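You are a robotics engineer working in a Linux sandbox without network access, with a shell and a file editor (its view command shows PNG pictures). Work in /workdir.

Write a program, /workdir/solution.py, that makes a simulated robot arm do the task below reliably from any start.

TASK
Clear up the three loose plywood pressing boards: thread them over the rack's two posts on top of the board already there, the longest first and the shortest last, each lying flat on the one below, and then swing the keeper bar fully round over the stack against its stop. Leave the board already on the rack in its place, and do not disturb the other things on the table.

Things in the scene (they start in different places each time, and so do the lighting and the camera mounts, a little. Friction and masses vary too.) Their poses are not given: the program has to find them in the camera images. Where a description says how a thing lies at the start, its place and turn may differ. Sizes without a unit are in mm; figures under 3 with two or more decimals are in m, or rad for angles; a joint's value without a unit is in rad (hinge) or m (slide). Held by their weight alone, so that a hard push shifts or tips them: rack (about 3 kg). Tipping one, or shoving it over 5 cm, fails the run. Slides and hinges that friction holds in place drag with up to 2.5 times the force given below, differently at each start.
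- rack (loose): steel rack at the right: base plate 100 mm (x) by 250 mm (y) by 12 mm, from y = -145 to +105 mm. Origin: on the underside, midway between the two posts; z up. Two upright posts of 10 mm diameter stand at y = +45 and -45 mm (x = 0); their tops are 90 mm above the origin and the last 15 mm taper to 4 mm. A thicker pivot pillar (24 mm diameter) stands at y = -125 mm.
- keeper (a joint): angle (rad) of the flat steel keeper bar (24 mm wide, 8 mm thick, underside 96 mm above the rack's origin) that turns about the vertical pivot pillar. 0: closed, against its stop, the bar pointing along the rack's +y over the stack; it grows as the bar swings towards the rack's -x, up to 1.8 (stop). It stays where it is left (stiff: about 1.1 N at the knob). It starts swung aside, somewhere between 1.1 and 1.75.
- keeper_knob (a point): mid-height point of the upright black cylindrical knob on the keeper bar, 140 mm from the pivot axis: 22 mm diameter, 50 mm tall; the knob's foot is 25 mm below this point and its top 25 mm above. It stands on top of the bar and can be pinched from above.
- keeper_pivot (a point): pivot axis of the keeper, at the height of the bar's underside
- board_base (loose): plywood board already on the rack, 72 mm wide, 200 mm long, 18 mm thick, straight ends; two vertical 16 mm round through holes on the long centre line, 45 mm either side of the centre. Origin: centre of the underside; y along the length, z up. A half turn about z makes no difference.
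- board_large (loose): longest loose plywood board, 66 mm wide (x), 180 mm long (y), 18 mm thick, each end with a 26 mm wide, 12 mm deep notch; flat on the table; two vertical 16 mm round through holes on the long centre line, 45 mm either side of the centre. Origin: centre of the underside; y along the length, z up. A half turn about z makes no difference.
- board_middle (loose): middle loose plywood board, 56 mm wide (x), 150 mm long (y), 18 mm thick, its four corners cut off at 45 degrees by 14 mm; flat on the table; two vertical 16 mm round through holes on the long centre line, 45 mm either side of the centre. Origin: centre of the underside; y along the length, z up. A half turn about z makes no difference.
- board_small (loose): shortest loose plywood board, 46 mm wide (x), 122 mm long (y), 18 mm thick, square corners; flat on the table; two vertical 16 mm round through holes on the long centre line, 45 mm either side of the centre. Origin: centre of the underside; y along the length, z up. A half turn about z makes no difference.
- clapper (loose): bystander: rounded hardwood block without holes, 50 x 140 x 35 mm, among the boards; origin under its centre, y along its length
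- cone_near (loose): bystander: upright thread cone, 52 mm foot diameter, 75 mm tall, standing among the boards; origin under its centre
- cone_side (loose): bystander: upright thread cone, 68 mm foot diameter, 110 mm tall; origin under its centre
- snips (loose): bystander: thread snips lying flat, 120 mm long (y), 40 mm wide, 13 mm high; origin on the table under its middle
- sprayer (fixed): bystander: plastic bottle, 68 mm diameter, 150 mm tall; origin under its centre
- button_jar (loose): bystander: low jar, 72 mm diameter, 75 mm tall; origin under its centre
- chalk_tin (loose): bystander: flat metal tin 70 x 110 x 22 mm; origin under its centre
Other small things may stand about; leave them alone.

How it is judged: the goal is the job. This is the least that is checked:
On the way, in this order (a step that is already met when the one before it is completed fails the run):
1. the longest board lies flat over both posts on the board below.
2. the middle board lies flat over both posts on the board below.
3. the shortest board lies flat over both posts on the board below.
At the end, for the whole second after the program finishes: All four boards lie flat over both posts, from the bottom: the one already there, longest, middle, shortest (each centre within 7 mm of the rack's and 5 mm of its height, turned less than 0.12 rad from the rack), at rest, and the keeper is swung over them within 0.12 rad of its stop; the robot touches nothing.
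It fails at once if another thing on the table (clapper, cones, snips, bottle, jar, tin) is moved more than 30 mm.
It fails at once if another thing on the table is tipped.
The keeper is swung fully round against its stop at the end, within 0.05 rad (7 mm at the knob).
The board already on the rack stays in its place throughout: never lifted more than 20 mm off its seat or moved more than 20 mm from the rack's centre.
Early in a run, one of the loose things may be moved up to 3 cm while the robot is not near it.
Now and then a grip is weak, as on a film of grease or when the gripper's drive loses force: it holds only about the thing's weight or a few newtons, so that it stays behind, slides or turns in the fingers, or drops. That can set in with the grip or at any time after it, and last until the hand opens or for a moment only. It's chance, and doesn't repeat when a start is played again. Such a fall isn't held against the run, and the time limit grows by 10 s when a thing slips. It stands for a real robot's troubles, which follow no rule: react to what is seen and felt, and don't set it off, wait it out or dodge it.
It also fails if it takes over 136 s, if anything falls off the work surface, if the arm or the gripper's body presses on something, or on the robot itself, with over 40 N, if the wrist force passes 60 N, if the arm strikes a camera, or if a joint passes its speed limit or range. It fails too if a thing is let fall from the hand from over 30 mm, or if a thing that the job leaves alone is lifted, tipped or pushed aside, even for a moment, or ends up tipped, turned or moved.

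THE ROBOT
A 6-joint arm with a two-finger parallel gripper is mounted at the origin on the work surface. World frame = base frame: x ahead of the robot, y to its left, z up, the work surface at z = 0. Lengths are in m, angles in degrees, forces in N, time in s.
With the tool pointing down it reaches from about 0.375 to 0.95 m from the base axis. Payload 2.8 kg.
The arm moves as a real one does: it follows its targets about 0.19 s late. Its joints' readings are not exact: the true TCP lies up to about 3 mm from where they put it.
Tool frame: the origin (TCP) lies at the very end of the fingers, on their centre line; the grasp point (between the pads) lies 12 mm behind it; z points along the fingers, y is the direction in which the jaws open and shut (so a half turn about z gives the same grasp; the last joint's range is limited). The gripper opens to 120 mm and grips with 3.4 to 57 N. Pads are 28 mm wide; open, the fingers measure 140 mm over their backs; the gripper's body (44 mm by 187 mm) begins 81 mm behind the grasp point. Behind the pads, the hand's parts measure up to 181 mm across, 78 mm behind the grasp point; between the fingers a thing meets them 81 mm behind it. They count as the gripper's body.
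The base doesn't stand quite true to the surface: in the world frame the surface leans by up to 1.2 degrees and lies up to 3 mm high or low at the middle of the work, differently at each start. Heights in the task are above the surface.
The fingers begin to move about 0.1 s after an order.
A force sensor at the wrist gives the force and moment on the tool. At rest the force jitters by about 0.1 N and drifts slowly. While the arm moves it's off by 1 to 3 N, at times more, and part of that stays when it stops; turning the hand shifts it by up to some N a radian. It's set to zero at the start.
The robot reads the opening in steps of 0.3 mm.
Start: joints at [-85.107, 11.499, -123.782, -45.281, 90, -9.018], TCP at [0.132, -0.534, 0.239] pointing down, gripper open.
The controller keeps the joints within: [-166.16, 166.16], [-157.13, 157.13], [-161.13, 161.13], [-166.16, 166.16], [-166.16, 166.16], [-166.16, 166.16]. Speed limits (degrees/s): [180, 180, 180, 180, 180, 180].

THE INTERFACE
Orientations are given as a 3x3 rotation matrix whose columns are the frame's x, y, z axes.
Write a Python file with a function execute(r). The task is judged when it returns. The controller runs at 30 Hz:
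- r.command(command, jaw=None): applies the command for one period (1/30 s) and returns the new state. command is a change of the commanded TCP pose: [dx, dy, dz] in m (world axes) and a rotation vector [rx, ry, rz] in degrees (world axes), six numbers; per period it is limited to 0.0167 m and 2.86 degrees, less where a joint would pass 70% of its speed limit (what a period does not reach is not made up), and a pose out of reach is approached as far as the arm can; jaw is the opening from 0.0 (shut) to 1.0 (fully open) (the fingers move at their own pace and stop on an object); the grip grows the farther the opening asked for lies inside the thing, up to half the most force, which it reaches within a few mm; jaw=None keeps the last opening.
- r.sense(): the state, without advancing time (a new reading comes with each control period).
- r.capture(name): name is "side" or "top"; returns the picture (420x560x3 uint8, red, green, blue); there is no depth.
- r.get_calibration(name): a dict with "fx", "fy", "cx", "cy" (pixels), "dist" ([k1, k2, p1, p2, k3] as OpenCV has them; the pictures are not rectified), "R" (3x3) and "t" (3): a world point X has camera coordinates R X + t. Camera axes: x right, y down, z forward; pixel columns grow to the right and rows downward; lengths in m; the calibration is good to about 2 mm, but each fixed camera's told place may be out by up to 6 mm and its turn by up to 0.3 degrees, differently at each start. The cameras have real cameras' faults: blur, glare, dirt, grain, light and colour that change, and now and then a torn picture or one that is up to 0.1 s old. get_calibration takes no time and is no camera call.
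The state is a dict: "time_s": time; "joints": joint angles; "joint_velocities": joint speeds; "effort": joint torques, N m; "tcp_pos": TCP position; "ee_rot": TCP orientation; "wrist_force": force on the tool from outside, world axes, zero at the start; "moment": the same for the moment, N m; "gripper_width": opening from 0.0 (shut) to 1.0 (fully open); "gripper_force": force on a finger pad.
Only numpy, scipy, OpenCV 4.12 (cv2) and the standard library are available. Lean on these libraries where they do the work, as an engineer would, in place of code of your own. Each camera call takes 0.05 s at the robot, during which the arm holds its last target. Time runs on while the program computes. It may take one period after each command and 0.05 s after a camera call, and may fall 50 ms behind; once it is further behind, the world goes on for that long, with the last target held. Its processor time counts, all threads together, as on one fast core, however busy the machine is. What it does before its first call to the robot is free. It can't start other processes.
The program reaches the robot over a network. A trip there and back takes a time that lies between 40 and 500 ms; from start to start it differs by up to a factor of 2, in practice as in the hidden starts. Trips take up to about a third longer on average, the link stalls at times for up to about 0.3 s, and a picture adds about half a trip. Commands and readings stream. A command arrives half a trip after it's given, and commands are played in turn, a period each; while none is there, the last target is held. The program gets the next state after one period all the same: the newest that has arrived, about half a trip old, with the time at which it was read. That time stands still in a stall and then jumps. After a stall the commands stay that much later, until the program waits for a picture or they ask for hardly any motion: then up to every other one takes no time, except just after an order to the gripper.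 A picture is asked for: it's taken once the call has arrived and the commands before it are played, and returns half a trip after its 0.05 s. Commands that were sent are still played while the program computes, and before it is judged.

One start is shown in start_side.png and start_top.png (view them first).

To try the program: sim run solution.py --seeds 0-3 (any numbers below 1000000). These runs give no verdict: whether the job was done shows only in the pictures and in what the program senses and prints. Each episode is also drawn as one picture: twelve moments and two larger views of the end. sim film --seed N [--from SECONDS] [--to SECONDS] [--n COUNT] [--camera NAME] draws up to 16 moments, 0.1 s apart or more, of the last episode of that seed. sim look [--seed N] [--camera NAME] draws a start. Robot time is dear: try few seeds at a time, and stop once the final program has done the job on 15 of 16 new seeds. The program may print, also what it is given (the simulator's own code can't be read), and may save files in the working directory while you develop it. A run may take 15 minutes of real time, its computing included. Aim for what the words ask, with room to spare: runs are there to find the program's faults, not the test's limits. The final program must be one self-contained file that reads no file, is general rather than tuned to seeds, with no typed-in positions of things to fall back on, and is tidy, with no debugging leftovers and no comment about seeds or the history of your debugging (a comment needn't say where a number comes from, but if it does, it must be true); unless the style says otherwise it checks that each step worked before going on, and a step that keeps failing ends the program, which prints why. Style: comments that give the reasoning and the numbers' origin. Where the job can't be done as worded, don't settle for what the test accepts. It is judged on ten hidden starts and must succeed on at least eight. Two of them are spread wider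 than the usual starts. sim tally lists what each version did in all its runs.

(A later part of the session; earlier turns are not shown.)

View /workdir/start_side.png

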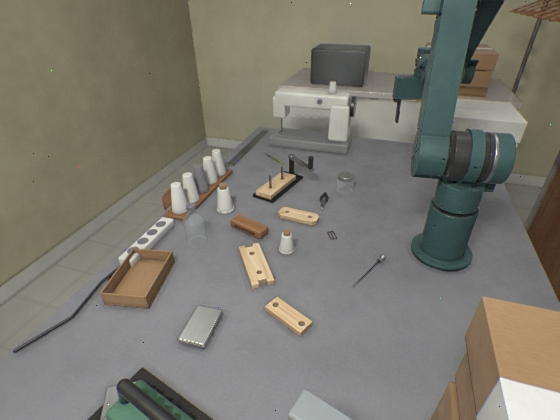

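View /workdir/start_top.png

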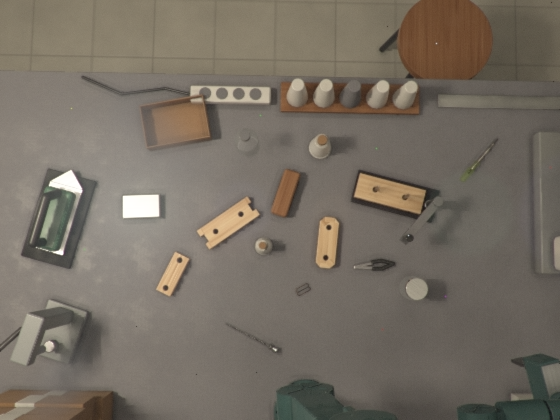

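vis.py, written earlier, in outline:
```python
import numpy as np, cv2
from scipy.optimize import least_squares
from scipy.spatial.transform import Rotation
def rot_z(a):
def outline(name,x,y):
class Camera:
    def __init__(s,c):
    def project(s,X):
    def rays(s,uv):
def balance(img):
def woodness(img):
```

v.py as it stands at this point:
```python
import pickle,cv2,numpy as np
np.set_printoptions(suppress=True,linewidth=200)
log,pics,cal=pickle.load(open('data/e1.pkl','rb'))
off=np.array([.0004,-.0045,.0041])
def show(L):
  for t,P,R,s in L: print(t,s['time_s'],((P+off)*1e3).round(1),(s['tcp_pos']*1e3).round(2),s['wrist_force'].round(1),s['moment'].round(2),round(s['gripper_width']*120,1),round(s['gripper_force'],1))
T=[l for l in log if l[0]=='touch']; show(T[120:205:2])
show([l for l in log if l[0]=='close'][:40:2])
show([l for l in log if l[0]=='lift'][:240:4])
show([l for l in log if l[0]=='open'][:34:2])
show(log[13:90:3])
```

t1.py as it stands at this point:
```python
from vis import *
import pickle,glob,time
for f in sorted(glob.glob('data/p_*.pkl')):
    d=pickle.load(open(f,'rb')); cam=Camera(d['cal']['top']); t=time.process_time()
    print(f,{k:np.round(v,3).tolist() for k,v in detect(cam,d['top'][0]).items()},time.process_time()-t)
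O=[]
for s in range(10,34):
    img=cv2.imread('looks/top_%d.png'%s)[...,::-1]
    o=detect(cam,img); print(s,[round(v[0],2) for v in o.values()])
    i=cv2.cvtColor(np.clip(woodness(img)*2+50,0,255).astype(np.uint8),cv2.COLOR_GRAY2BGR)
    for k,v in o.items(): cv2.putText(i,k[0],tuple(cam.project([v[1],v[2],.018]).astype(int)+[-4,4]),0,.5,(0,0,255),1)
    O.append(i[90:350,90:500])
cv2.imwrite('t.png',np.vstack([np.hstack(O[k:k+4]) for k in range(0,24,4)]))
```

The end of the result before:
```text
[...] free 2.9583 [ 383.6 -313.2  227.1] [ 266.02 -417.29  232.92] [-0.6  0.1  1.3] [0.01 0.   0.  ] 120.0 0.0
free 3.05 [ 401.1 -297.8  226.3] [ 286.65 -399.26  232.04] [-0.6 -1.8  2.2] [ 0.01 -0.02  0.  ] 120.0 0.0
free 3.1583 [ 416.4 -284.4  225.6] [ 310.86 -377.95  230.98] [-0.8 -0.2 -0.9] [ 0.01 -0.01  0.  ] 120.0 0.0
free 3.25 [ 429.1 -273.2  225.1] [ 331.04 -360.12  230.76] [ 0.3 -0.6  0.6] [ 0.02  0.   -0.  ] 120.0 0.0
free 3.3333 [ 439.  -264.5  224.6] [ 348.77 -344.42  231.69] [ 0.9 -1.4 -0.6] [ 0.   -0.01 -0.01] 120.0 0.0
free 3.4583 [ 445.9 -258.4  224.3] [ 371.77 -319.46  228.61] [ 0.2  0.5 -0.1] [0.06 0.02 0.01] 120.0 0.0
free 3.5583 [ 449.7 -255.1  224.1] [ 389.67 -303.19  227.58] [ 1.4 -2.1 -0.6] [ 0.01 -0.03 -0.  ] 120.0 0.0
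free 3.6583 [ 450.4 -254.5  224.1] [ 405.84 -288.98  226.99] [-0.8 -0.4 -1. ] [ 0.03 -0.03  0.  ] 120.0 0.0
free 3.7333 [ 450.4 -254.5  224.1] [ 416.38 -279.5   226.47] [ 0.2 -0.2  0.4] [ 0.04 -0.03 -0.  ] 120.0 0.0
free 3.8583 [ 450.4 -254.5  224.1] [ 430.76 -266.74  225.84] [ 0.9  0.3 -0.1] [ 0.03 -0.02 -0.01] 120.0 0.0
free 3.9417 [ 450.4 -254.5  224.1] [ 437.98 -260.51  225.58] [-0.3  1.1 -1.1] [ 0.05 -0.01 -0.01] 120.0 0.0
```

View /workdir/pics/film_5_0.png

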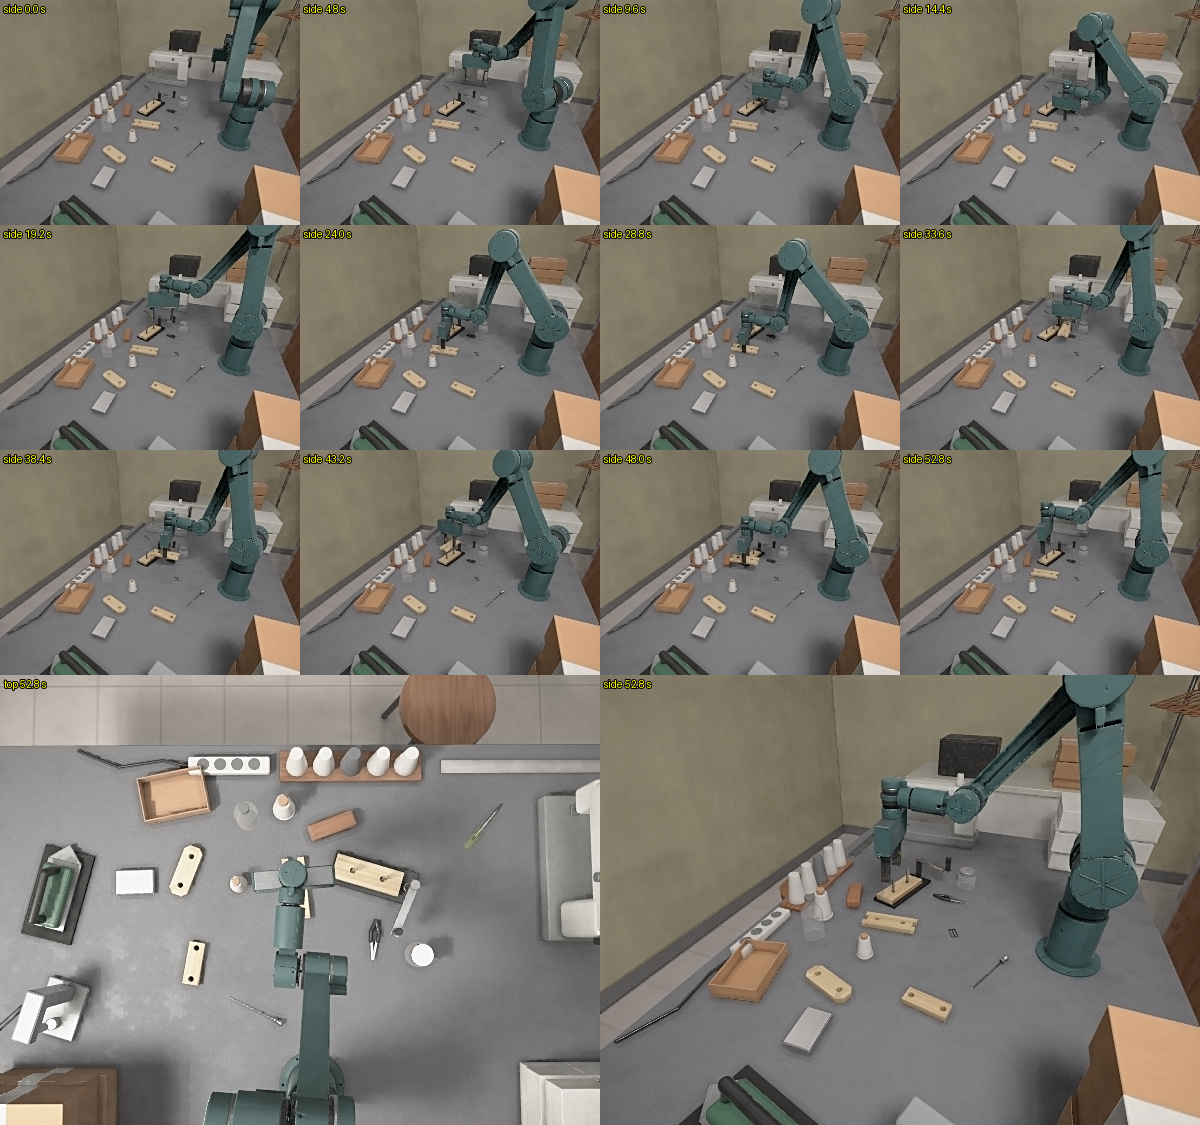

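```bash
cd /workdir; for s in 14 21 31 11; do f=$(sim look --seed $s --camera side | sed 's/picture: //'); cp $f looks/side_$s.png; done; python3 -c "
import cv2,numpy as np
R=[]
for s in (14,21,31,11):
  R.append(np.vstack([cv2.resize(cv2.imread('looks/top_%d.png'%s)[100:210,215:345],(455,385),interpolation=cv2.INTER_CUBIC),cv2.resize(cv2.imread('looks/side_%d.png'%s)[165:275,165:295],(455,385),interpolation=cv2.INTER_CUBIC)]))
cv2.imwrite('t.png',np.hstack(R))"
```

View /workdir/t.png

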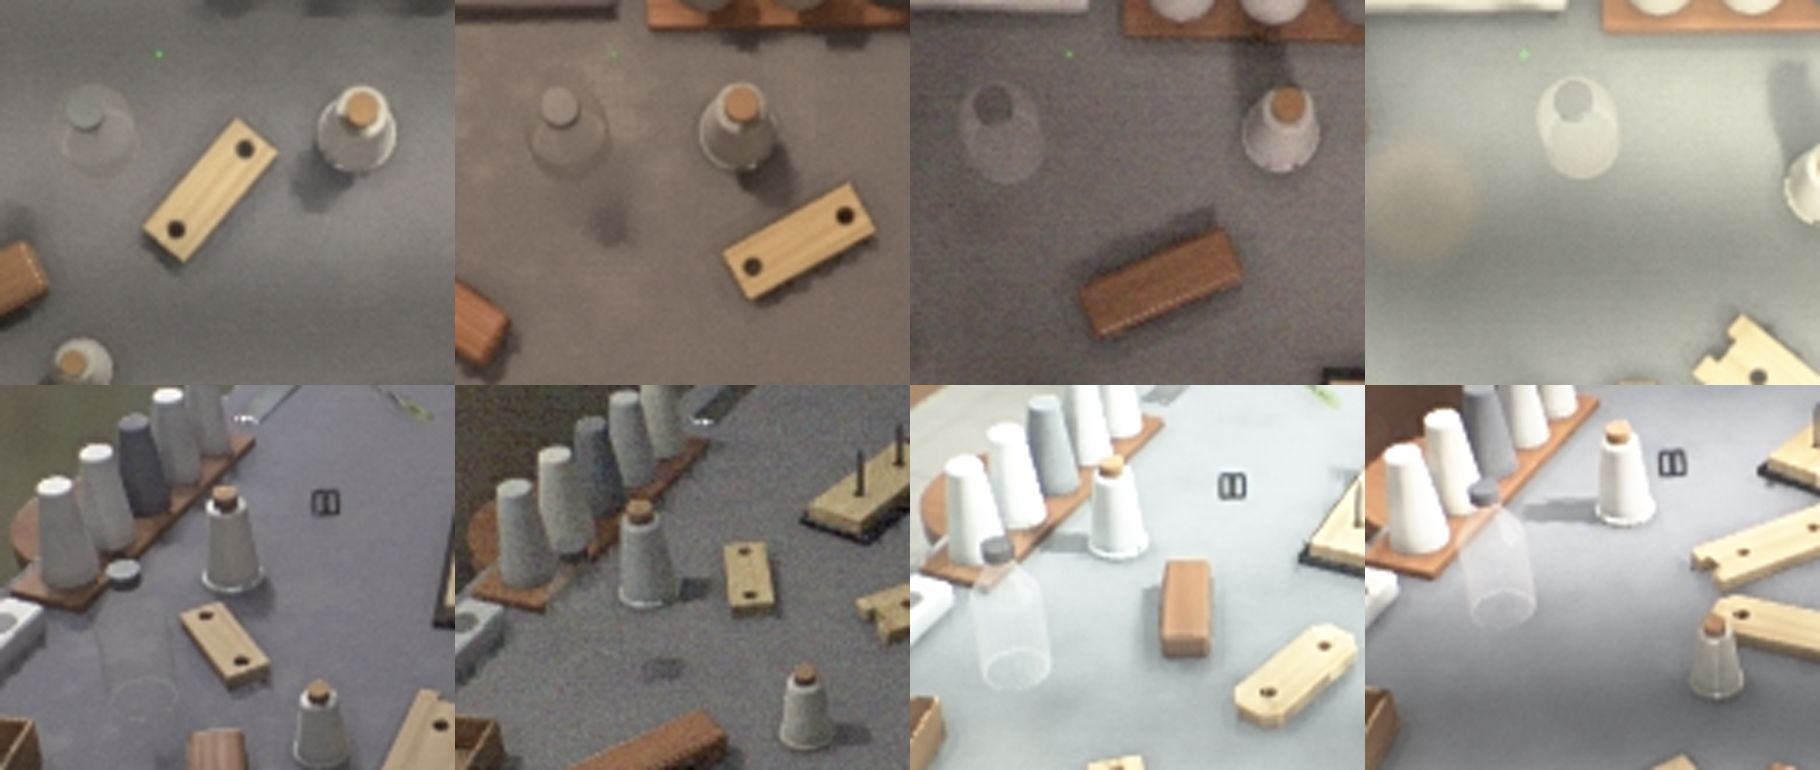

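```bash
cd /workdir; cat > v.py <<'E'
import pickle,cv2,numpy as np,glob
from vis import *
np.set_printoptions(suppress=True,linewidth=220)
def rowshift(a,b):
    g=lambda i: cv2.Sobel(cv2.GaussianBlur(i.astype(np.float32).mean(2),(0,0),1),-1,1,0)
    A,B=g(a),g(b); sh=np.arange(-20,21)
    c=np.array([(A*np.roll(B,s,1))[:,20:-20].sum(1) for s in sh]); c=c.reshape(41,-1,10).sum(2)
    return sh[c.argmax(0)]
log,pics,cal=pickle.load(open('data/e1.pkl','rb'))
for k in (1,2):
  for p in pics[1:]:
    s=rowshift(pics[0][k],p[k]); 
    print(k,p[0],np.round(cv2.phaseCorrelate(pics[0][k].mean(2)[:,:200],p[k].mean(2)[:,:200])[0],2),s if s.any() else '')
for f in sorted(glob.glob('data/p_*.pkl')):
    d=pickle.load(open(f,'rb'))
    for n in('top','side'):
        for i in d[n][1:]:
            s=rowshift(d[n][0],i); print(n,np.round(cv2.phaseCorrelate(d[n][0].mean(2),i.mean(2))[0],2),s if s.any() else '')
O=[]
for i in (0,2,3,8,10):
    im=pics[i][1][150:290,260:430]; w=woodness(pics[i][1])[150:290,260:430]
    O.append(np.vstack([im[...,::-1],cv2.cvtColor(np.clip(w*2+50,0,255).astype(np.uint8),8)]))
cv2.imwrite('t.png',cv2.resize(np.hstack(O[1:4]),None,fx=3.6,fy=3.6,interpolation=0))
E
python3 v.py
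```

View /workdir/t.png

```text
1 a [0.01 0.01] [  0   0   0   0   0   0   0   0   0   0   0   0   0   0   0   0   0   0   0   0   0   0   0   0   0   0   0   0   0   0   0   0   0   0   0   0   0   0   0   0 -13 -11]
1 b [-0.01  0.  ] [  0   0   0   0   0   0   0   0   0   0   0   0   0   0   0   0   0   0   0   0   0   0   1   1   0   0   0   0   0   0   0   0   0   0   0   0   0 -19   0   0 -12 -11]
1 c [ 0.01 -0.02] [  0   0   0   0   0   0   0   0   0   0   0   0   0   0   0   0   0   0   0   0   0   0   1   0   0   0   0   0   0   0   0   0   0   0   0   0   0   0   0   0   0 -10]
1 hover [ 0.01 -0.01] [  0   0   0   0   0   0   0   0   0   0   0   0   0   0   0   0   0   0   0   0   0   0   0   0   0   0   0   0   0   0   0   0   0   0   0   0   0   0   0   0 -13 -11]
1 low [ 0.01 -0.02] [  0   0   0   0   0   0   0   0   0   0   0   0   0   0   0   0   0   0   0   0   0   0   0   0   0   0   0   0   0   0   0   0   0   0   0   0   0  12   0   0 -13 -11]
1 closed [-0.01 -0.01] [  0   0   0   0   0   0   0   0   0   0   0   0   0   0   0   0   0   0   0   0   0   0   0   0   0   0   0   0   0   0   0   0   0   0   0   0   0   0   0   0 -13 -10]
1 lifted [-0. -0.] [  0   0   0   0   0   0   0   0   0   0   0   0   0   0   0   0   0   0   0   0   0   0   0   0   0   0   0   0   0   0   0   0   0   0   0   0   0   0   0   0  10 -10]
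1 h1 [-0.01 -0.01] [  0   0   0   0   0   0   0   0   0   0   0   0   0   0   0   0   0   0   0   0   0   0   0   0   0   0   0   0   0   0   0   0   0   0   0   0   0 -20   0   0   0 -11]
1 h2 [-0. -0.] [  0   0   0   0   0   0   0   0   0   0   0   0   0   0   0   0   0   0   0   0   0   0   0   0   0   0   0   0   0   0   0   0   0   0   0   0   0 -20   0   0 -12 -11]
1 rack [ 0.01 -0.01] [  0   0   0   0   0   0   0   0   0   0   0   0   0   0   0   0   0   0   0   0   0   0   0   0   0   0   0   0   0   0   0   0   0   0   0   0   0 -20   0   0 -13 -10]
2 a [0.   0.01] [ 4 -1  7 11 17 20  0  0  0  0  1  1  0  0  0  0  0  0  0  0  0  0  0  0  0  0  0  0  0  0  0  0  0  0  0  0  0  0  0  0  0  0]
2 b [-0.02 -0.  ] [-10   0 -14 -14   1   7   0   0   0   0   0   0   0   0   0   0   0   0   0   0   0   0   0   0   0   0   0   0   0   0   0   0   0   0   0   0   0   0   0   0   0   0]
2 c [-0. -0.] [  0   0   0 -12   0   0   0   0   0   0   0   0   0   1   0   0   0   0   0   0   0   0   0   0   0   0   0   0   0   0   0   0   0   0   0   0   0   0   0   0   0   0]
2 hover [-0.01  0.  ] [ -2   1   9 -17 -20   0   0   0   0   0  -1  -2  -1   0   0   0   0   0   0   0   0   0   0   0   0   0   0   0   0   0   0   0   0   0   0   0   0   0   0   0   0   0]
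2 low [-0.03 -0.  ] [  0  20   0   0 -12   0   0   0   0   0   1   0  -1   0   0   0   0   0   0   0   0   0   0   0   0   0   0   0   0   0   0   0   0   0   0   0   0   0   0   0   0   0]
2 closed [-0.01 -0.  ] [ 0  0  0  0  0  0  0  0  0  0  8 10  0  0  0  0  1  0  0  0  0  0  0  1  0  0  0  0  0  0  0  0  0  0  0  0  0  0  0  0  0  0]
2 lifted [-0.   -0.01] [ 9  9 20 18 14 -1  0  0  0  0  0  0 -5  1  0  0  0  0  0  0  0  0  0  0  0  0  0  0  0  0  0  0  0  0  0  0  0  0  0  0  0  0]
2 h1 [-0.    0.01] [20 18 -6 20 20  0  0  0  0  0  0  0  0 -1  0  0  0  0  0  0  0  0  0  0  0  0  0  0  0  0  0  0  0  0  0  0  0  0  0  0  0  0]
2 h2 [-0.01  0.01] [ 0 20 -5 20 20  5  0  0  0  0  0  0  0  0  0  0  0  0  0  0  0  0  0  0  0  0  0  0  0  0  0  0  0  0  0  0  0  0  0  0  0  0]
2 rack [-0.02 -0.  ] [ 1 18 14 16 16  0  0  0  0  0  0  0  0  0  0  0  0  0  0  0  0  0  0  0  0  0  0  0  0  0  0  0  0  0  0  0  0  0  0  0  0  0]
top [-0.   -0.01] 
top [-0.01 -0.01] 
top [0. 0.] 
side [ 0.   -0.01] 
side [0. 0.] 
side [ 0.   -0.01] 
top [0.01 0.02] 
top [-0. -0.] 
top [-0.02 -0.  ] 
side [-0.  0.] 
side [ 0.   -0.01] 
side [ 0.01 -0.  ] 
top [ 0. -0.] 
top [-0.01 -0.01] 
top [-0.01 -0.01] 
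side [ 0. -0.] 
side [-0.01 -0.01] 
side [-0. -0.] 
top [-0.    0.01] 
top [-0.01  0.01] 
top [ 0. -0.] 
side [ 0.01 -0.01] 
side [ 0. -0.] 
side [-0.   -0.01]
```

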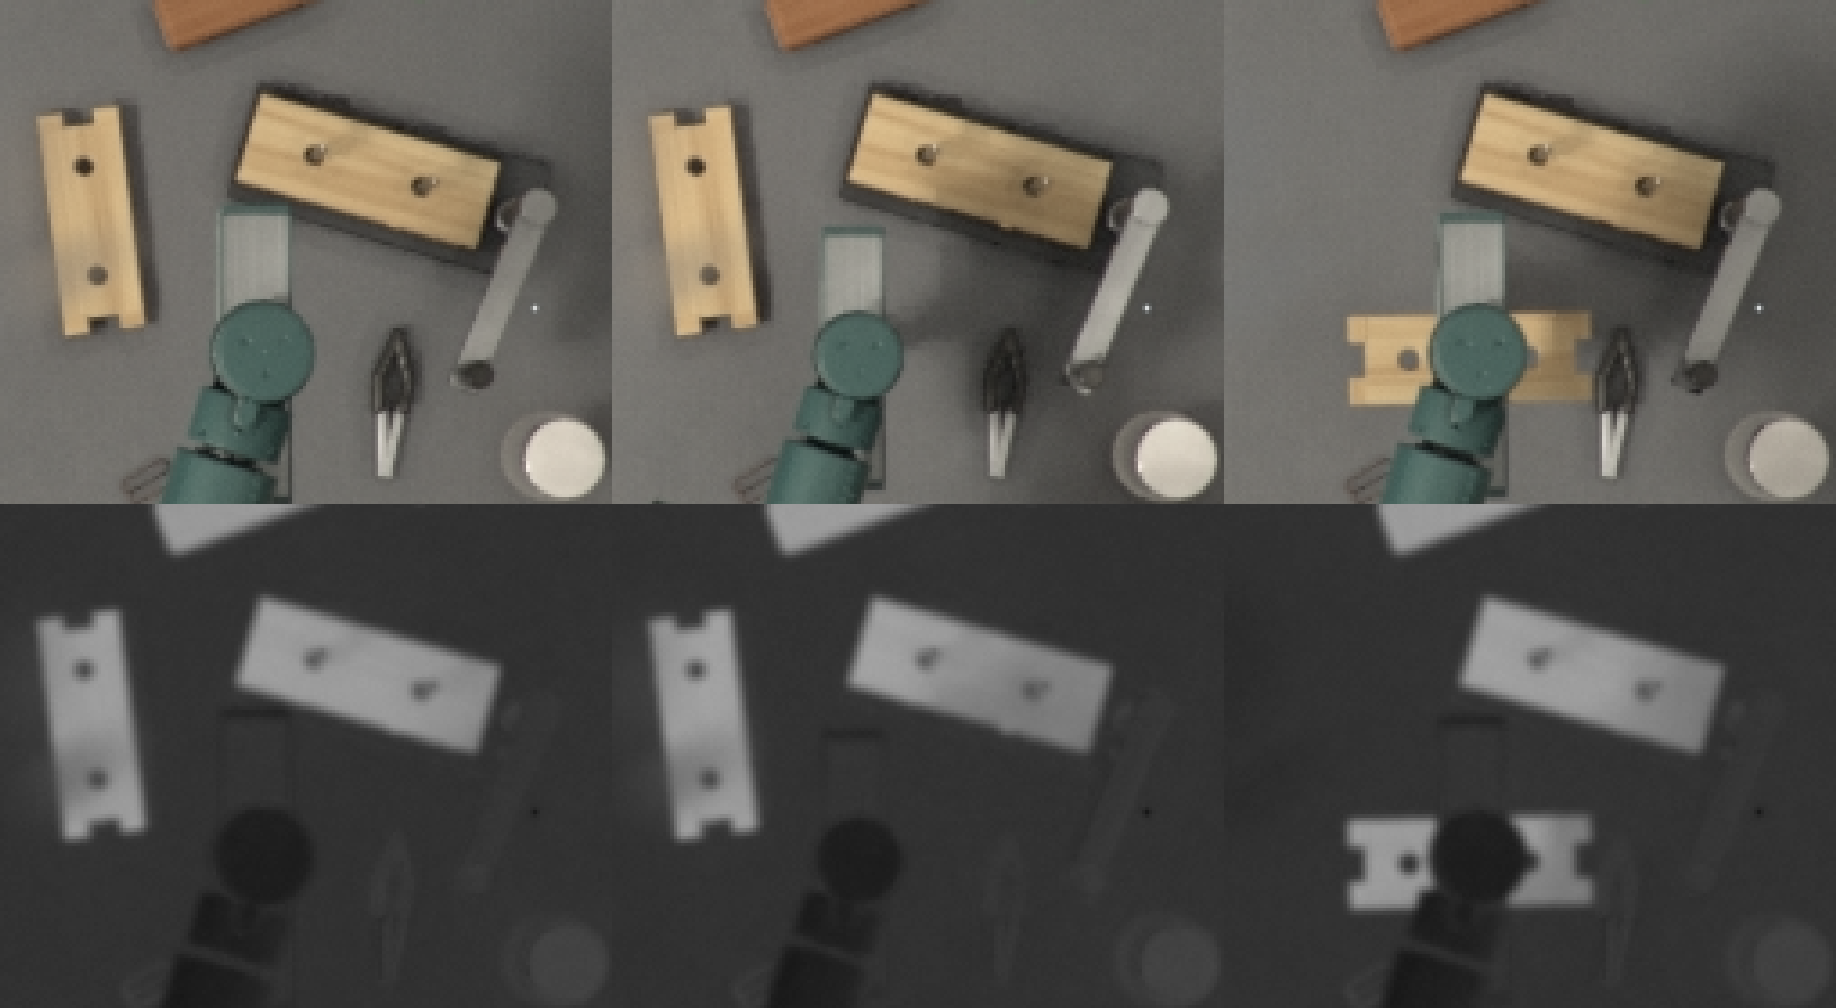

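```bash
cd /workdir; cat > part1.py <<'E'
"""Thread three pressing boards over the rack's posts and close the keeper.

The cameras' told poses can put a point over 10 mm wrong, while a post has 3 mm
of play in its hole. So the cameras are calibrated against the arm as the job
goes on, and each board is measured in the hand, close to the rack, in the same
pictures as the rack itself: what error remains is then common to both.

Lengths are in m and angles in rad. A pose is a 4x4 matrix in the world frame.
"""
import itertools

import cv2
import numpy as np
from scipy.optimize import least_squares
from scipy.spatial.transform import Rotation

# Sizes from the task's description.
ORDER = ("large", "middle", "small")
SIZE = {"base": (0.072, 0.200), "large": (0.066, 0.180),
        "middle": (0.056, 0.150), "small": (0.046, 0.122)}
THICK = 0.018
HOLE_Y, HOLE_R = 0.045, 0.008
PLATE = 0.012
POST_TOP, TAPER = 0.090, 0.015
PIVOT_Y, KEEPER_ARM, KEEPER_OPEN = -0.125, 0.140, 1.8
KNOB_R, KNOB_FOOT, KNOB_TOP = 0.011, 0.104, 0.154
JAW_MAX, PAD_HALF, FINGER = 0.120, 0.014, 0.010
BODY_HALF, BODY_START = (0.022, 0.0935), 0.090
REACH = (0.375, 0.95)
RATE = 30

# Outlines of the tall bystanders as (radius, height) circles, foot first. Feet
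# and heights are the task's; the other figures are read off the pictures.
ROUND = {"cone_side": ((0.034, 0.003), (0.020, 0.097), (0.013, 0.110)),
         "cone_near": ((0.026, 0.003), (0.015, 0.065), (0.010, 0.075)),
         "bottle": ((0.034, 0.003), (0.034, 0.100), (0.014, 0.150))}

# The parts of the arm that hide things, as distances behind the TCP, read off
# the pictures: the gripper body's end, the wrist's axis and its round end cap.
BODY_END, WRIST_AXIS, CAP, CAP_R = 0.185, 0.255, 0.295, 0.033
# The arm's plane passes this far beside the TCP (start pose: the first joint at
# -85.1 degrees, the TCP at -76.1 degrees and 0.55 m from the axis).
ARM_OFFSET = 0.086


class Failure(Exception):
    """The job cannot go on."""


class Setback(Exception):
    """One try at a step went wrong; it is worth looking and trying again."""


# ---------------------------------------------------------------- geometry

def shift(x=0.0, y=0.0, z=0.0):
    pose = np.eye(4)
    pose[:3, 3] = x, y, z
    return pose


def turn(x=0.0, y=0.0, z=0.0):
    pose = np.eye(4)
    pose[:3, :3] = cv2.Rodrigues(np.array([x, y, z], float))[0]
    return pose


def apply(pose, points):
    return np.asarray(points, float) @ pose[:3, :3].T + pose[:3, 3]


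def grid(*axes):
    return np.stack(np.meshgrid(*axes, indexing="ij"), -1).reshape(-1, len(axes))


def span(half, step):
    """Values a step apart, symmetric about zero, out to about +-half."""
    count = round(half / step)
    return step * np.arange(-count, count + 1)


def circle(count):
    angle = np.linspace(0, 2 * np.pi, count, endpoint=False)
    return np.column_stack([np.cos(angle), np.sin(angle), np.zeros(count)])


def wrap(angle):
    return (angle + np.pi) % (2 * np.pi) - np.pi


def yaw_of(pose):
    return np.arctan2(pose[1, 0], pose[0, 0])


def centre_of(board):
    return apply(board, (0, 0, THICK / 2))


def distance(a, b):
    return np.linalg.norm(a[:3, 3] - b[:3, 3])


def box_points(half_x, half_y, low, high):
    return grid((-half_x, half_x), (-half_y, half_y), (low, high))


def board_corners(name, pose, margin=0.0):
    width, length = SIZE[name]
    return apply(pose, box_points(width / 2 + margin, length / 2 + margin, 0, THICK))


def outline(name, x, y):
    """Signed distance from a board's outline and holes, negative in the wood."""
    width, length = SIZE[name]
    x, y = np.abs(x), np.abs(y)
    d = np.maximum(x - width / 2, y - length / 2)
    if name == "large":
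        d = np.maximum(d, np.minimum(0.013 - x, y - (length / 2 - 0.012)))
    if name == "middle":
        d = np.maximum(d, (x + y - (width / 2 + length / 2 - 0.014)) * 0.5 ** 0.5)
    return np.maximum(d, HOLE_R - np.sqrt(x * x + (y - HOLE_Y) ** 2))


def arm_azimuth(position):
    """The first joint's angle when the wrist is above this position."""
    radius = np.hypot(*position[:2])
    return np.arctan2(position[1], position[0]) - np.arcsin(ARM_OFFSET / radius)


def robot_parts(hand, opening):
    """Convex point sets that enclose, with a margin, what the robot hides."""
    wrist = apply(hand, (0, 0, -WRIST_AXIS))
    azimuth = arm_azimuth(wrist)
    arm = shift(*wrist) @ turn(z=azimuth)
    parts = [apply(hand, box_points(0.027, 0.099, -BODY_END, -BODY_START + 0.005)),
             apply(hand, np.vstack([(CAP_R + 0.006) * circle(12) - (0, 0, z)
                                    for z in (BODY_END, CAP + 0.003)])),
             apply(arm, grid((-0.26, 0), (-0.04, 0.04), (-0.04, 0.04))),
             apply(arm, np.vstack([grid((-0.26, -0.16), (-0.13, 0.04), (-0.05, 0.05)),
                                   grid((-0.45, -0.33), (-0.13, 0.04), (0.3,))]))]
    finger = box_points(PAD_HALF + 0.003, FINGER / 2 + 0.003, -BODY_START, 0.002)
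    return parts + [apply(hand, finger + (0, side * (opening + FINGER) / 2, 0))
                    for side in (-1, 1)]


# ---------------------------------------------------------------- pictures

class Camera:
    """A pinhole camera (the pictures are undistorted) with a correctable pose."""

    def __init__(self, told):
        self.K = np.array([[told["fx"], 0, told["cx"]], [0, told["fy"], told["cy"]], [0, 0, 1]])
        self.dist = np.array(told["dist"], float)
        self.told_R = np.array(told["R"], float)
        self.told_centre = -self.told_R.T @ np.array(told["t"], float)
        self.shape = (420, 560)
        self.correct(np.zeros(6))

    def correct(self, error):
        self.M = self.K @ self.told_R @ turn(*error[:3])[:3, :3]
        self.centre = self.told_centre + error[3:]

    def pixel(self, points):
        h = (np.asarray(points) - self.centre) @ self.M.T
        return h[..., :2] / h[..., 2:]

    def ray(self, u, v):
        return np.stack([u, v, np.ones_like(u)], -1) @ np.linalg.inv(self.M).T

    def sample(self, image, centres, offsets):
        """Image values at every centre (rows) plus every offset (columns)."""
        a = ((np.asarray(centres) - self.centre) @ self.M.T).astype(np.float32)
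        b = (np.asarray(offsets) @ self.M.T).astype(np.float32)
        u, v, w = (a[:, i, None] + b[:, i] for i in range(3))
        return cv2.remap(image, u / w, v / w, cv2.INTER_LINEAR, borderMode=cv2.BORDER_REPLICATE)

    def mask(self, parts, grow=0):
        """The pixels that convex point sets cover, grown by some pixels."""
        mask = np.zeros(self.shape, np.uint8)
        for points in parts:
            hull = cv2.convexHull(np.round(16 * self.pixel(points)).astype(np.int32))
            cv2.fillConvexPoly(mask, hull, 1, shift=4)
        return dilate(mask, grow)


def dilate(mask, pixels):
    disc = cv2.getStructuringElement(cv2.MORPH_ELLIPSE, (2 * pixels + 1,) * 2)
    return cv2.dilate(mask.astype(np.uint8), disc) > 0


def reachable_grid(step):
    """Table points within reach in the half plane ahead of the robot."""
    xy = grid(np.arange(0.2, REACH[1], step), span(0.6, step))
    radius = np.hypot(*xy.T)
    return xy[(radius > REACH[0] - 0.05) & (radius < REACH[1])]


class View:
    """One picture, white-balanced on the grey table.

    wood is yellow minus blue: about zero on the table, in shadows and on steel
    alike, so that a board's edge in it is not displaced by the board's shadow.
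    """

    def __init__(self, camera, picture, hand, opening):
        self.camera = camera
        rgb = cv2.undistort(picture, camera.K, camera.dist).astype(np.float32)
        xy = reachable_grid(0.02)
        table = camera.sample(rgb, np.column_stack([xy, 0 * xy[:, 0]]), np.zeros((1, 3)))[:, 0]
        self.rgb = rgb / np.median((table + 1) / (table.mean(1, keepdims=True) + 1), axis=0)
        red, green, blue = cv2.split(self.rgb)
        self.wood = (red + green) / 2 - blue
        self.grey = (red + green + blue) / 3
        smooth = cv2.GaussianBlur(self.wood, (0, 0), 1.0)
        self.wooden = smooth > 0.15 * cv2.GaussianBlur(self.grey, (0, 0), 1.0) + 8
        # The arm's teal paint gives away the links that the model leaves out.
        teal = cv2.GaussianBlur(green - red - 0.18 * green, (0, 0), 1.5) > 3
        self.hidden = camera.mask(robot_parts(hand, opening), 1) | dilate(teal, 2)


def template(name, step):
    """Points in and around a board, at mid-thickness, and how wooden each is."""
    width, length = SIZE[name]
    xy = grid(span(width / 2 + 0.012, step), span(length / 2 + 0.012, step))
    value = np.clip(0.5 - outline(name, *xy.T) / 0.008, 0, 1)
    return np.column_stack([xy, np.full(len(xy), THICK / 2)]), value.astype(np.float32)


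def correlate(view, ignore, name, positions, rotations, step):
    """Correlation of a board with a view, for every position and rotation."""
    points, value = template(name, step)
    image = np.where(ignore, np.float32(np.nan), view.wood)
    scores = []
    for rotation in rotations:
        seen = view.camera.sample(image, positions, points @ rotation.T)
        valid = np.isfinite(seen).astype(np.float32)
        seen = np.nan_to_num(seen, copy=False)
        count = valid.sum(1) + 1e-3
        mean_s, mean_t = seen.sum(1) / count, valid @ value / count
        both = seen @ value / count - mean_s * mean_t
        var_s = np.einsum("ij,ij->i", seen, seen) / count - mean_s ** 2
        var_t = valid @ value ** 2 / count - mean_t ** 2
        # The floors keep bare table and nearly hidden boards from scoring.
        score = both / np.sqrt((np.maximum(var_s, 0) + 16) * np.maximum(var_t, 0.1))
        scores.append(score * np.minimum(1, count / len(value) / 0.25))
    return np.array(scores).T


def search_near(view, ignore, name, pose, reach, step, angles):
    """The best match within reach of a pose, in its own plane: (score, pose)."""
    positions = apply(pose, grid(span(reach, step), span(reach, step), (0,)))
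    rotations = [(pose @ turn(z=angle))[:3, :3] for angle in angles]
    scores = correlate(view, ignore, name, positions, rotations, 0.005)
    i, j = np.unravel_index(scores.argmax(), scores.shape)
    best = shift(*positions[i])
    best[:3, :3] = rotations[j]
    return scores[i, j], best


def search_table(view, ignore, name, plane):
    """The best match anywhere on a plane: (score, pose)."""
    xy = reachable_grid(0.007)
    positions = apply(plane, np.column_stack([xy, 0 * xy[:, 0]]))
    solid = cv2.erode((view.wooden & ~ignore).astype(np.float32), np.ones((7, 7)))
    positions = positions[view.camera.sample(solid, positions, [(0, 0, THICK)])[:, 0] > 0.5]
    found = [(0.0, plane)]
    if len(positions):
        rotations = [(plane @ turn(z=a))[:3, :3] for a in np.radians(np.arange(0, 180, 10))]
        scores = correlate(view, ignore, name, positions, rotations, 0.008)
        # The coarse pass cannot tell the boards from each other or the clapper.
        for _ in range(4):
            i, j = np.unravel_index(scores.argmax(), scores.shape)
            pose = shift(*positions[i])
            pose[:3, :3] = rotations[j]
            found.append(search_near(view, ignore, name, pose, 0.0075, 0.0025, span(0.09, 0.03)))
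            scores[np.linalg.norm(positions - positions[i], axis=1) < 0.04] = -1
    return max(found, key=lambda item: item[0])


class Patch:
    """The pixels of a view around a pile of boards, and their rendering."""

    def __init__(self, view, ignore, names, pose):
        self.camera, self.names = view.camera, names
        corners = np.vstack([board_corners(name, pose @ shift(z=i * THICK))
                             for i, name in enumerate(names)])
        uv = self.camera.pixel(corners)
        limit = np.array(self.camera.shape[::-1])
        u0, v0 = np.clip(uv.min(0) - 7, 0, limit - 8).astype(int)
        u1, v1 = np.clip(uv.max(0) + 8, 8, limit).astype(int)
        window = np.s_[v0:v1, u0:u1]
        v, u = np.mgrid[window].astype(float)
        self.rays = self.camera.ray(u, v).astype(np.float32)
        self.used = (self.camera.mask([corners], 5) & ~ignore)[window]
        self.seen = view.wood[window][self.used]
        self.ramps = [(c[self.used] - c.mean()) / 30 for c in (u, v)]
        # Slices through the thickness, about a pixel apart, make up the sides.
        self.slices = 2 + int(np.linalg.norm(uv[1] - uv[0]))

    def render(self, pose):
        """Blurred coverage by all wood, by long sides and by ends."""
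        rays = self.rays @ pose[:3, :3].astype(np.float32)
        eye = ((self.camera.centre - pose[:3, 3]) @ pose[:3, :3]).astype(np.float32)
        slope_x, slope_y = rays[..., 0] / rays[..., 2], rays[..., 1] / rays[..., 2]
        layers = np.zeros(rays.shape, np.float32)
        for i, name in enumerate(self.names):
            whole = 0
            for z in np.linspace(i * THICK, (i + 1) * THICK, self.slices, dtype=np.float32):
                x, y = eye[0] + (z - eye[2]) * slope_x, eye[1] + (z - eye[2]) * slope_y
                d = outline(name, x, y)
                per_pixel = np.hypot(*np.gradient(d)) + 1e-6
                top = np.clip(0.5 - d / per_pixel, 0, 1)
                whole = np.maximum(whole, top)
            long_side = np.abs(x) - SIZE[name][0] / 2 > np.abs(y) - SIZE[name][1] / 2
            layers *= (1 - whole)[..., None]
            layers += np.dstack([whole, (whole - top) * long_side, (whole - top) * ~long_side])
        # The cameras blur colour over about a pixel.
        return cv2.GaussianBlur(layers, (0, 0), 1.1)

    def explain(self, pose):
        """Fit the lighting at a pose: (terms, coefficients, weights, misfit).

        Besides brightness and its slope on the wood and behind it, two terms
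        take up blur and bloom, which would otherwise pull on a half-seen board.
        """
        layers = self.render(pose)
        whole = np.ascontiguousarray(layers[..., 0])
        wood, long_side, end = layers[self.used].T
        u, v = self.ramps
        terms = np.column_stack([wood, long_side, end, wood * u, wood * v, np.ones_like(u), u, v,
                                 cv2.Laplacian(whole, -1)[self.used],
                                 np.hypot(*np.gradient(whole))[self.used]])
        damping = np.diag([0.01, 1, 1, 1, 1, 0.01, 1, 1, 0.3, 1])
        weights = np.ones_like(u)
        for _ in range(3):
            weighted = terms.T * weights
            gains = np.linalg.solve(weighted @ terms + damping, weighted @ self.seen)
            misfit = self.seen - terms @ gains
            noise = max(1.5 * np.median(np.abs(misfit)), 0.05 * abs(gains[0]), 1.0)
            weights = 1 / (1 + (misfit / (2.5 * noise)) ** 2)
        scale = np.sqrt(weights) / noise
        return terms, gains, scale, misfit, damping / noise ** 2


def fit(looks, names, start, spread, rounds=8):
    """Fit a pile of boards' silhouette to (view, pixels to ignore) pairs.

    spread is how far the pose may be from start: x, y, z and the turns about
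    them, in the board's frame, zero where it is known. Returns the pose and the
    share of the wood's contrast that it explains in the worst view.
    """
    spread = np.array(spread, float)
    free = np.flatnonzero(spread)
    nudge = np.repeat([0.0005, 0.008], 3)

    def pose_at(delta):
        return (start @ shift(*delta[:3]) @ shift(z=THICK / 2)
                @ turn(*delta[3:]) @ shift(z=-THICK / 2))

    delta, quality = np.zeros(6), []
    for _ in range(rounds):
        pose = pose_at(delta)
        normal = np.diag(spread[free] ** -2.0)
        pull, quality = -normal @ delta[free], []
        for view, ignore in looks:
            patch = Patch(view, ignore, names, pose)
            if patch.used.sum() < 120:
                continue
            terms, gains, scale, misfit, damping = patch.explain(pose)
            if terms[:, 0].sum() < 40:
                continue
            quality.append(1 - misfit.var() / (patch.seen.var() + 1) if gains[0] > 12 else 0.0)
            slopes = np.column_stack([
                (patch.render(pose_at(delta + nudge * np.eye(6)[k]))[patch.used] - terms[:, :3])
                @ gains[:3] / nudge[k] for k in free]) * scale[:, None]
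            terms = terms * scale[:, None]
            cross = terms.T @ slopes
            reduced = slopes.T @ slopes - cross.T @ np.linalg.solve(terms.T @ terms + damping, cross)
            # Blur makes about ten neighbouring pixels share one error.
            normal += reduced / 10
            pull += slopes.T @ (misfit * scale) / 10
        step = np.linalg.solve(normal, pull)
        size = np.abs(step / nudge[free]).max()
        delta[free] += step * min(1, 12 / (size + 1e-9))
        if size < 0.25:
            break
    return pose_at(delta), min(quality, default=0.0)


def edge_field(view):
    """Edge direction as (cos, sin) of twice its angle, faded where it is noise.

    Faint and strong edges count alike, as the bottle is nearly transparent.
    """
    grey = cv2.GaussianBlur(view.grey, (0, 0), 1.0)
    dx, dy = cv2.Sobel(grey, -1, 1, 0), cv2.Sobel(grey, -1, 0, 1)
    power = dx * dx + dy * dy
    field = np.dstack([dx * dx - dy * dy, 2 * dx * dy]) / (power + 2 * np.median(power))[..., None]
    field[view.hidden] = 0
    return field


def ring_score(camera, field, centres, radius):
    """How well edges follow a level circle, seen from above, at each centre."""
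    ring = circle(32)
    normal = camera.pixel(centres[0] + radius * ring) - camera.pixel(centres[0])
    twice = 2 * np.arctan2(normal[:, 1], normal[:, 0])
    seen = camera.sample(field, centres, radius * ring)
    return (seen[..., 0] @ np.cos(twice) + seen[..., 1] @ np.sin(twice)) / len(ring)


def find_round(view, plane):
    """The feet of the two cones and the bottle in a top view: {name: position}."""
    camera, field = view.camera, edge_field(view)
    redness = (view.rgb[..., 0] - view.rgb[..., 2]) / (view.grey + 10)

    def score(name, feet):
        total = sum(ring_score(camera, field, feet + (0, 0, z), radius)
                    for radius, z in ROUND[name])
        radius, z = ROUND[name][-1]
        cap = camera.sample(redness, feet + (0, 0, z), 0.4 * radius * circle(4)).mean(1)
        if name == "bottle":
            return total - 3 * np.abs(cap)
        # A cone's cap is orange, and unlike on wood the colour ends all round.
        around = camera.sample(redness, feet + (0, 0, z), (radius + 0.007) * circle(8))
        return total + 3 * np.minimum(cap - np.sort(around, 1)[:, -2], 0.3)

    xy = reachable_grid(0.005)
    feet = apply(plane, np.column_stack([xy, 0 * xy[:, 0]]))
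    fine = grid(span(0.004, 0.001), span(0.004, 0.001), (0,))
    found = {}
    for name in ROUND:
        coarse = np.concatenate([score(name, part) for part in np.array_split(feet, 4)])
        for foot, _ in found.values():
            coarse[np.linalg.norm(feet - foot, axis=1) < 0.05] = -9
        near = (feet[np.argsort(coarse)[-12:], None] + fine).reshape(-1, 3)
        scores = score(name, near)
        found[name] = near[scores.argmax()], scores.max()
    return found
E
cat > t1.py <<'E'
from part1 import *
import pickle,glob,time
np.set_printoptions(suppress=True,linewidth=220,precision=4)
cv2.setNumThreads(1)
H=shift(.132,-.534,.239)@turn(z=-1.33)@turn(x=np.pi)
D=[pickle.load(open(f,'rb')) for f in sorted(glob.glob('data/p_*.pkl'))]
items=[(d['cal']['top'],d['top'][0]) for d in D]+[(D[3]['cal']['top'],cv2.imread('looks/top_%d.png'%s)[...,::-1].copy()) for s in range(10,34)]
O=[]
for cal,img in items:
    cam=Camera(cal); t0=time.process_time(); v=View(cam,img,H,.12); t1=time.process_time()
    out=[];i=img[...,::-1].copy(); ign=v.hidden.copy()
    for n in SIZE:
        s,p=search_table(v,ign,n,shift(z=PLATE*(n=='base')))
        p,q=fit([(v,ign)],[n],p,[.01,.01,0,0,0,.1]); out+=[s,q]
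        ign|=cam.mask([board_corners(n,p)],1)
        cv2.putText(i,n[0],tuple(cam.pixel(centre_of(p)).astype(int)+[-4,4]),0,.5,(0,0,255),1)
    t2=time.process_time(); R=find_round(v,np.eye(4)); t3=time.process_time()
    for n,(p,s) in R.items():
        cv2.circle(i,tuple(cam.pixel(p).round().astype(int)),15,{'bottle':(255,255,0),'cone_side':(0,255,0),'cone_near':(0,255,255)}[n],1); out.append(s)
    print(np.round(out,2),np.round([t1-t0,t2-t1,t3-t2],2)); O.append(i[90:350,90:500])
cv2.imwrite('t.png',np.vstack([np.hstack(O[k:k+4]) for k in range(0,28,4)]))
E
OMP_NUM_THREADS=1 python3 t1.py
```

View /workdir/t.png

```text
[0.97 0.99 0.97 1.   0.97 1.   0.97 1.   2.85 2.2  1.41] [0.05 0.4  0.19]
[0.94 0.98 0.95 0.99 0.96 0.99 0.95 0.99 2.52 2.81 1.7 ] [0.02 0.39 0.21]
[0.95 0.99 0.95 0.98 0.95 1.   0.96 1.   2.79 2.36 1.75] [0.02 0.38 0.19]
[0.95 0.99 0.96 1.   0.96 1.   0.95 1.   2.34 2.54 1.74] [0.01 0.36 0.19]
[0.95 0.99 0.97 1.   0.96 1.   0.97 1.   2.67 2.6  1.69] [0.01 0.36 0.19]
[0.6  0.57 0.71 0.81 0.86 0.91 0.77 0.9  2.64 2.06 1.73] [0.02 0.33 0.19]
[0.94 0.97 0.97 1.   0.96 1.   0.95 1.   2.39 2.77 1.4 ] [0.02 0.44 0.18]
[0.95 0.98 0.95 0.99 0.96 0.99 0.96 0.99 2.33 1.93 1.39] [0.01 0.31 0.17]
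[0.96 0.99 0.96 1.   0.95 1.   0.96 0.99 2.41 2.31 1.56] [0.01 0.32 0.19]
[0.95 0.99 0.96 1.   0.96 1.   0.96 1.   2.49 2.34 1.52] [0.01 0.39 0.18]
[0.93 0.96 0.96 0.99 0.96 0.99 0.95 0.99 2.47 2.54 1.47] [0.01 0.48 0.2 ]
[0.94 0.99 0.96 1.   0.97 1.   0.96 1.   2.38 2.51 1.47] [0.01 0.37 0.18]
[0.95 0.99 0.69 0.69 0.83 0.84 0.57 0.81 2.64 2.81 1.43] [0.01 0.39 0.18]
[0.93 0.97 0.95 1.   0.95 1.   0.96 1.   2.37 2.48 1.3 ] [0.02 0.45 0.21]
[0.96 0.98 0.96 0.99 0.96 1.   0.97 1.   2.75 2.54 1.39] [0.02 0.42 0.24]
[0.94 0.99 0.96 1.   0.94 0.99 0.95 1.   2.22 2.7  1.75] [0.01 0.36 0.26]
[0.94 0.99 0.94 0.99 0.96 1.   0.92 0.99 2.08 2.85 1.59] [0.02 0.43 0.19]
[0.93 0.98 0.93 0.99 0.95 0.99 0.94 1.   2.4  2.83 1.65] [0.02 0.33 0.19]
[0.94 0.99 0.95 1.   0.96 1.   0.95 1.   2.51 2.73 1.55] [0.01 0.41 0.2 ]
[0.95 0.98 0.95 0.99 0.96 0.99 0.95 0.99 2.15 2.11 1.42] [0.02 0.33 0.18]
[0.95 0.99 0.97 1.   0.97 1.   0.96 1.   2.77 2.64 1.48] [0.01 0.39 0.19]
[0.95 0.99 0.96 0.99 0.96 1.   0.96 1.   2.38 2.86 1.52] [0.02 0.43 0.2 ]
[0.96 0.99 0.96 1.   0.96 1.   0.96 1.   2.17 2.7  1.57] [0.02 0.43 0.19]
[0.92 0.98 0.95 1.   0.94 0.99 0.94 0.99 2.52 2.8  1.43] [0.02 0.53 0.32]
[0.94 0.97 0.95 0.99 0.96 1.   0.96 1.   2.5  2.43 1.34] [0.02 0.69 0.28]
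[0.94 0.98 0.95 0.99 0.94 0.98 0.94 0.98 2.49 2.76 1.61] [0.02 0.58 0.3 ]
[0.93 0.99 0.94 0.99 0.94 0.99 0.94 0.99 2.44 2.01 1.37] [0.02 0.43 0.32]
[0.94 0.99 0.94 1.   0.95 1.   0.94 0.99 2.61 2.36 1.87] [0.02 0.53 0.22]
```

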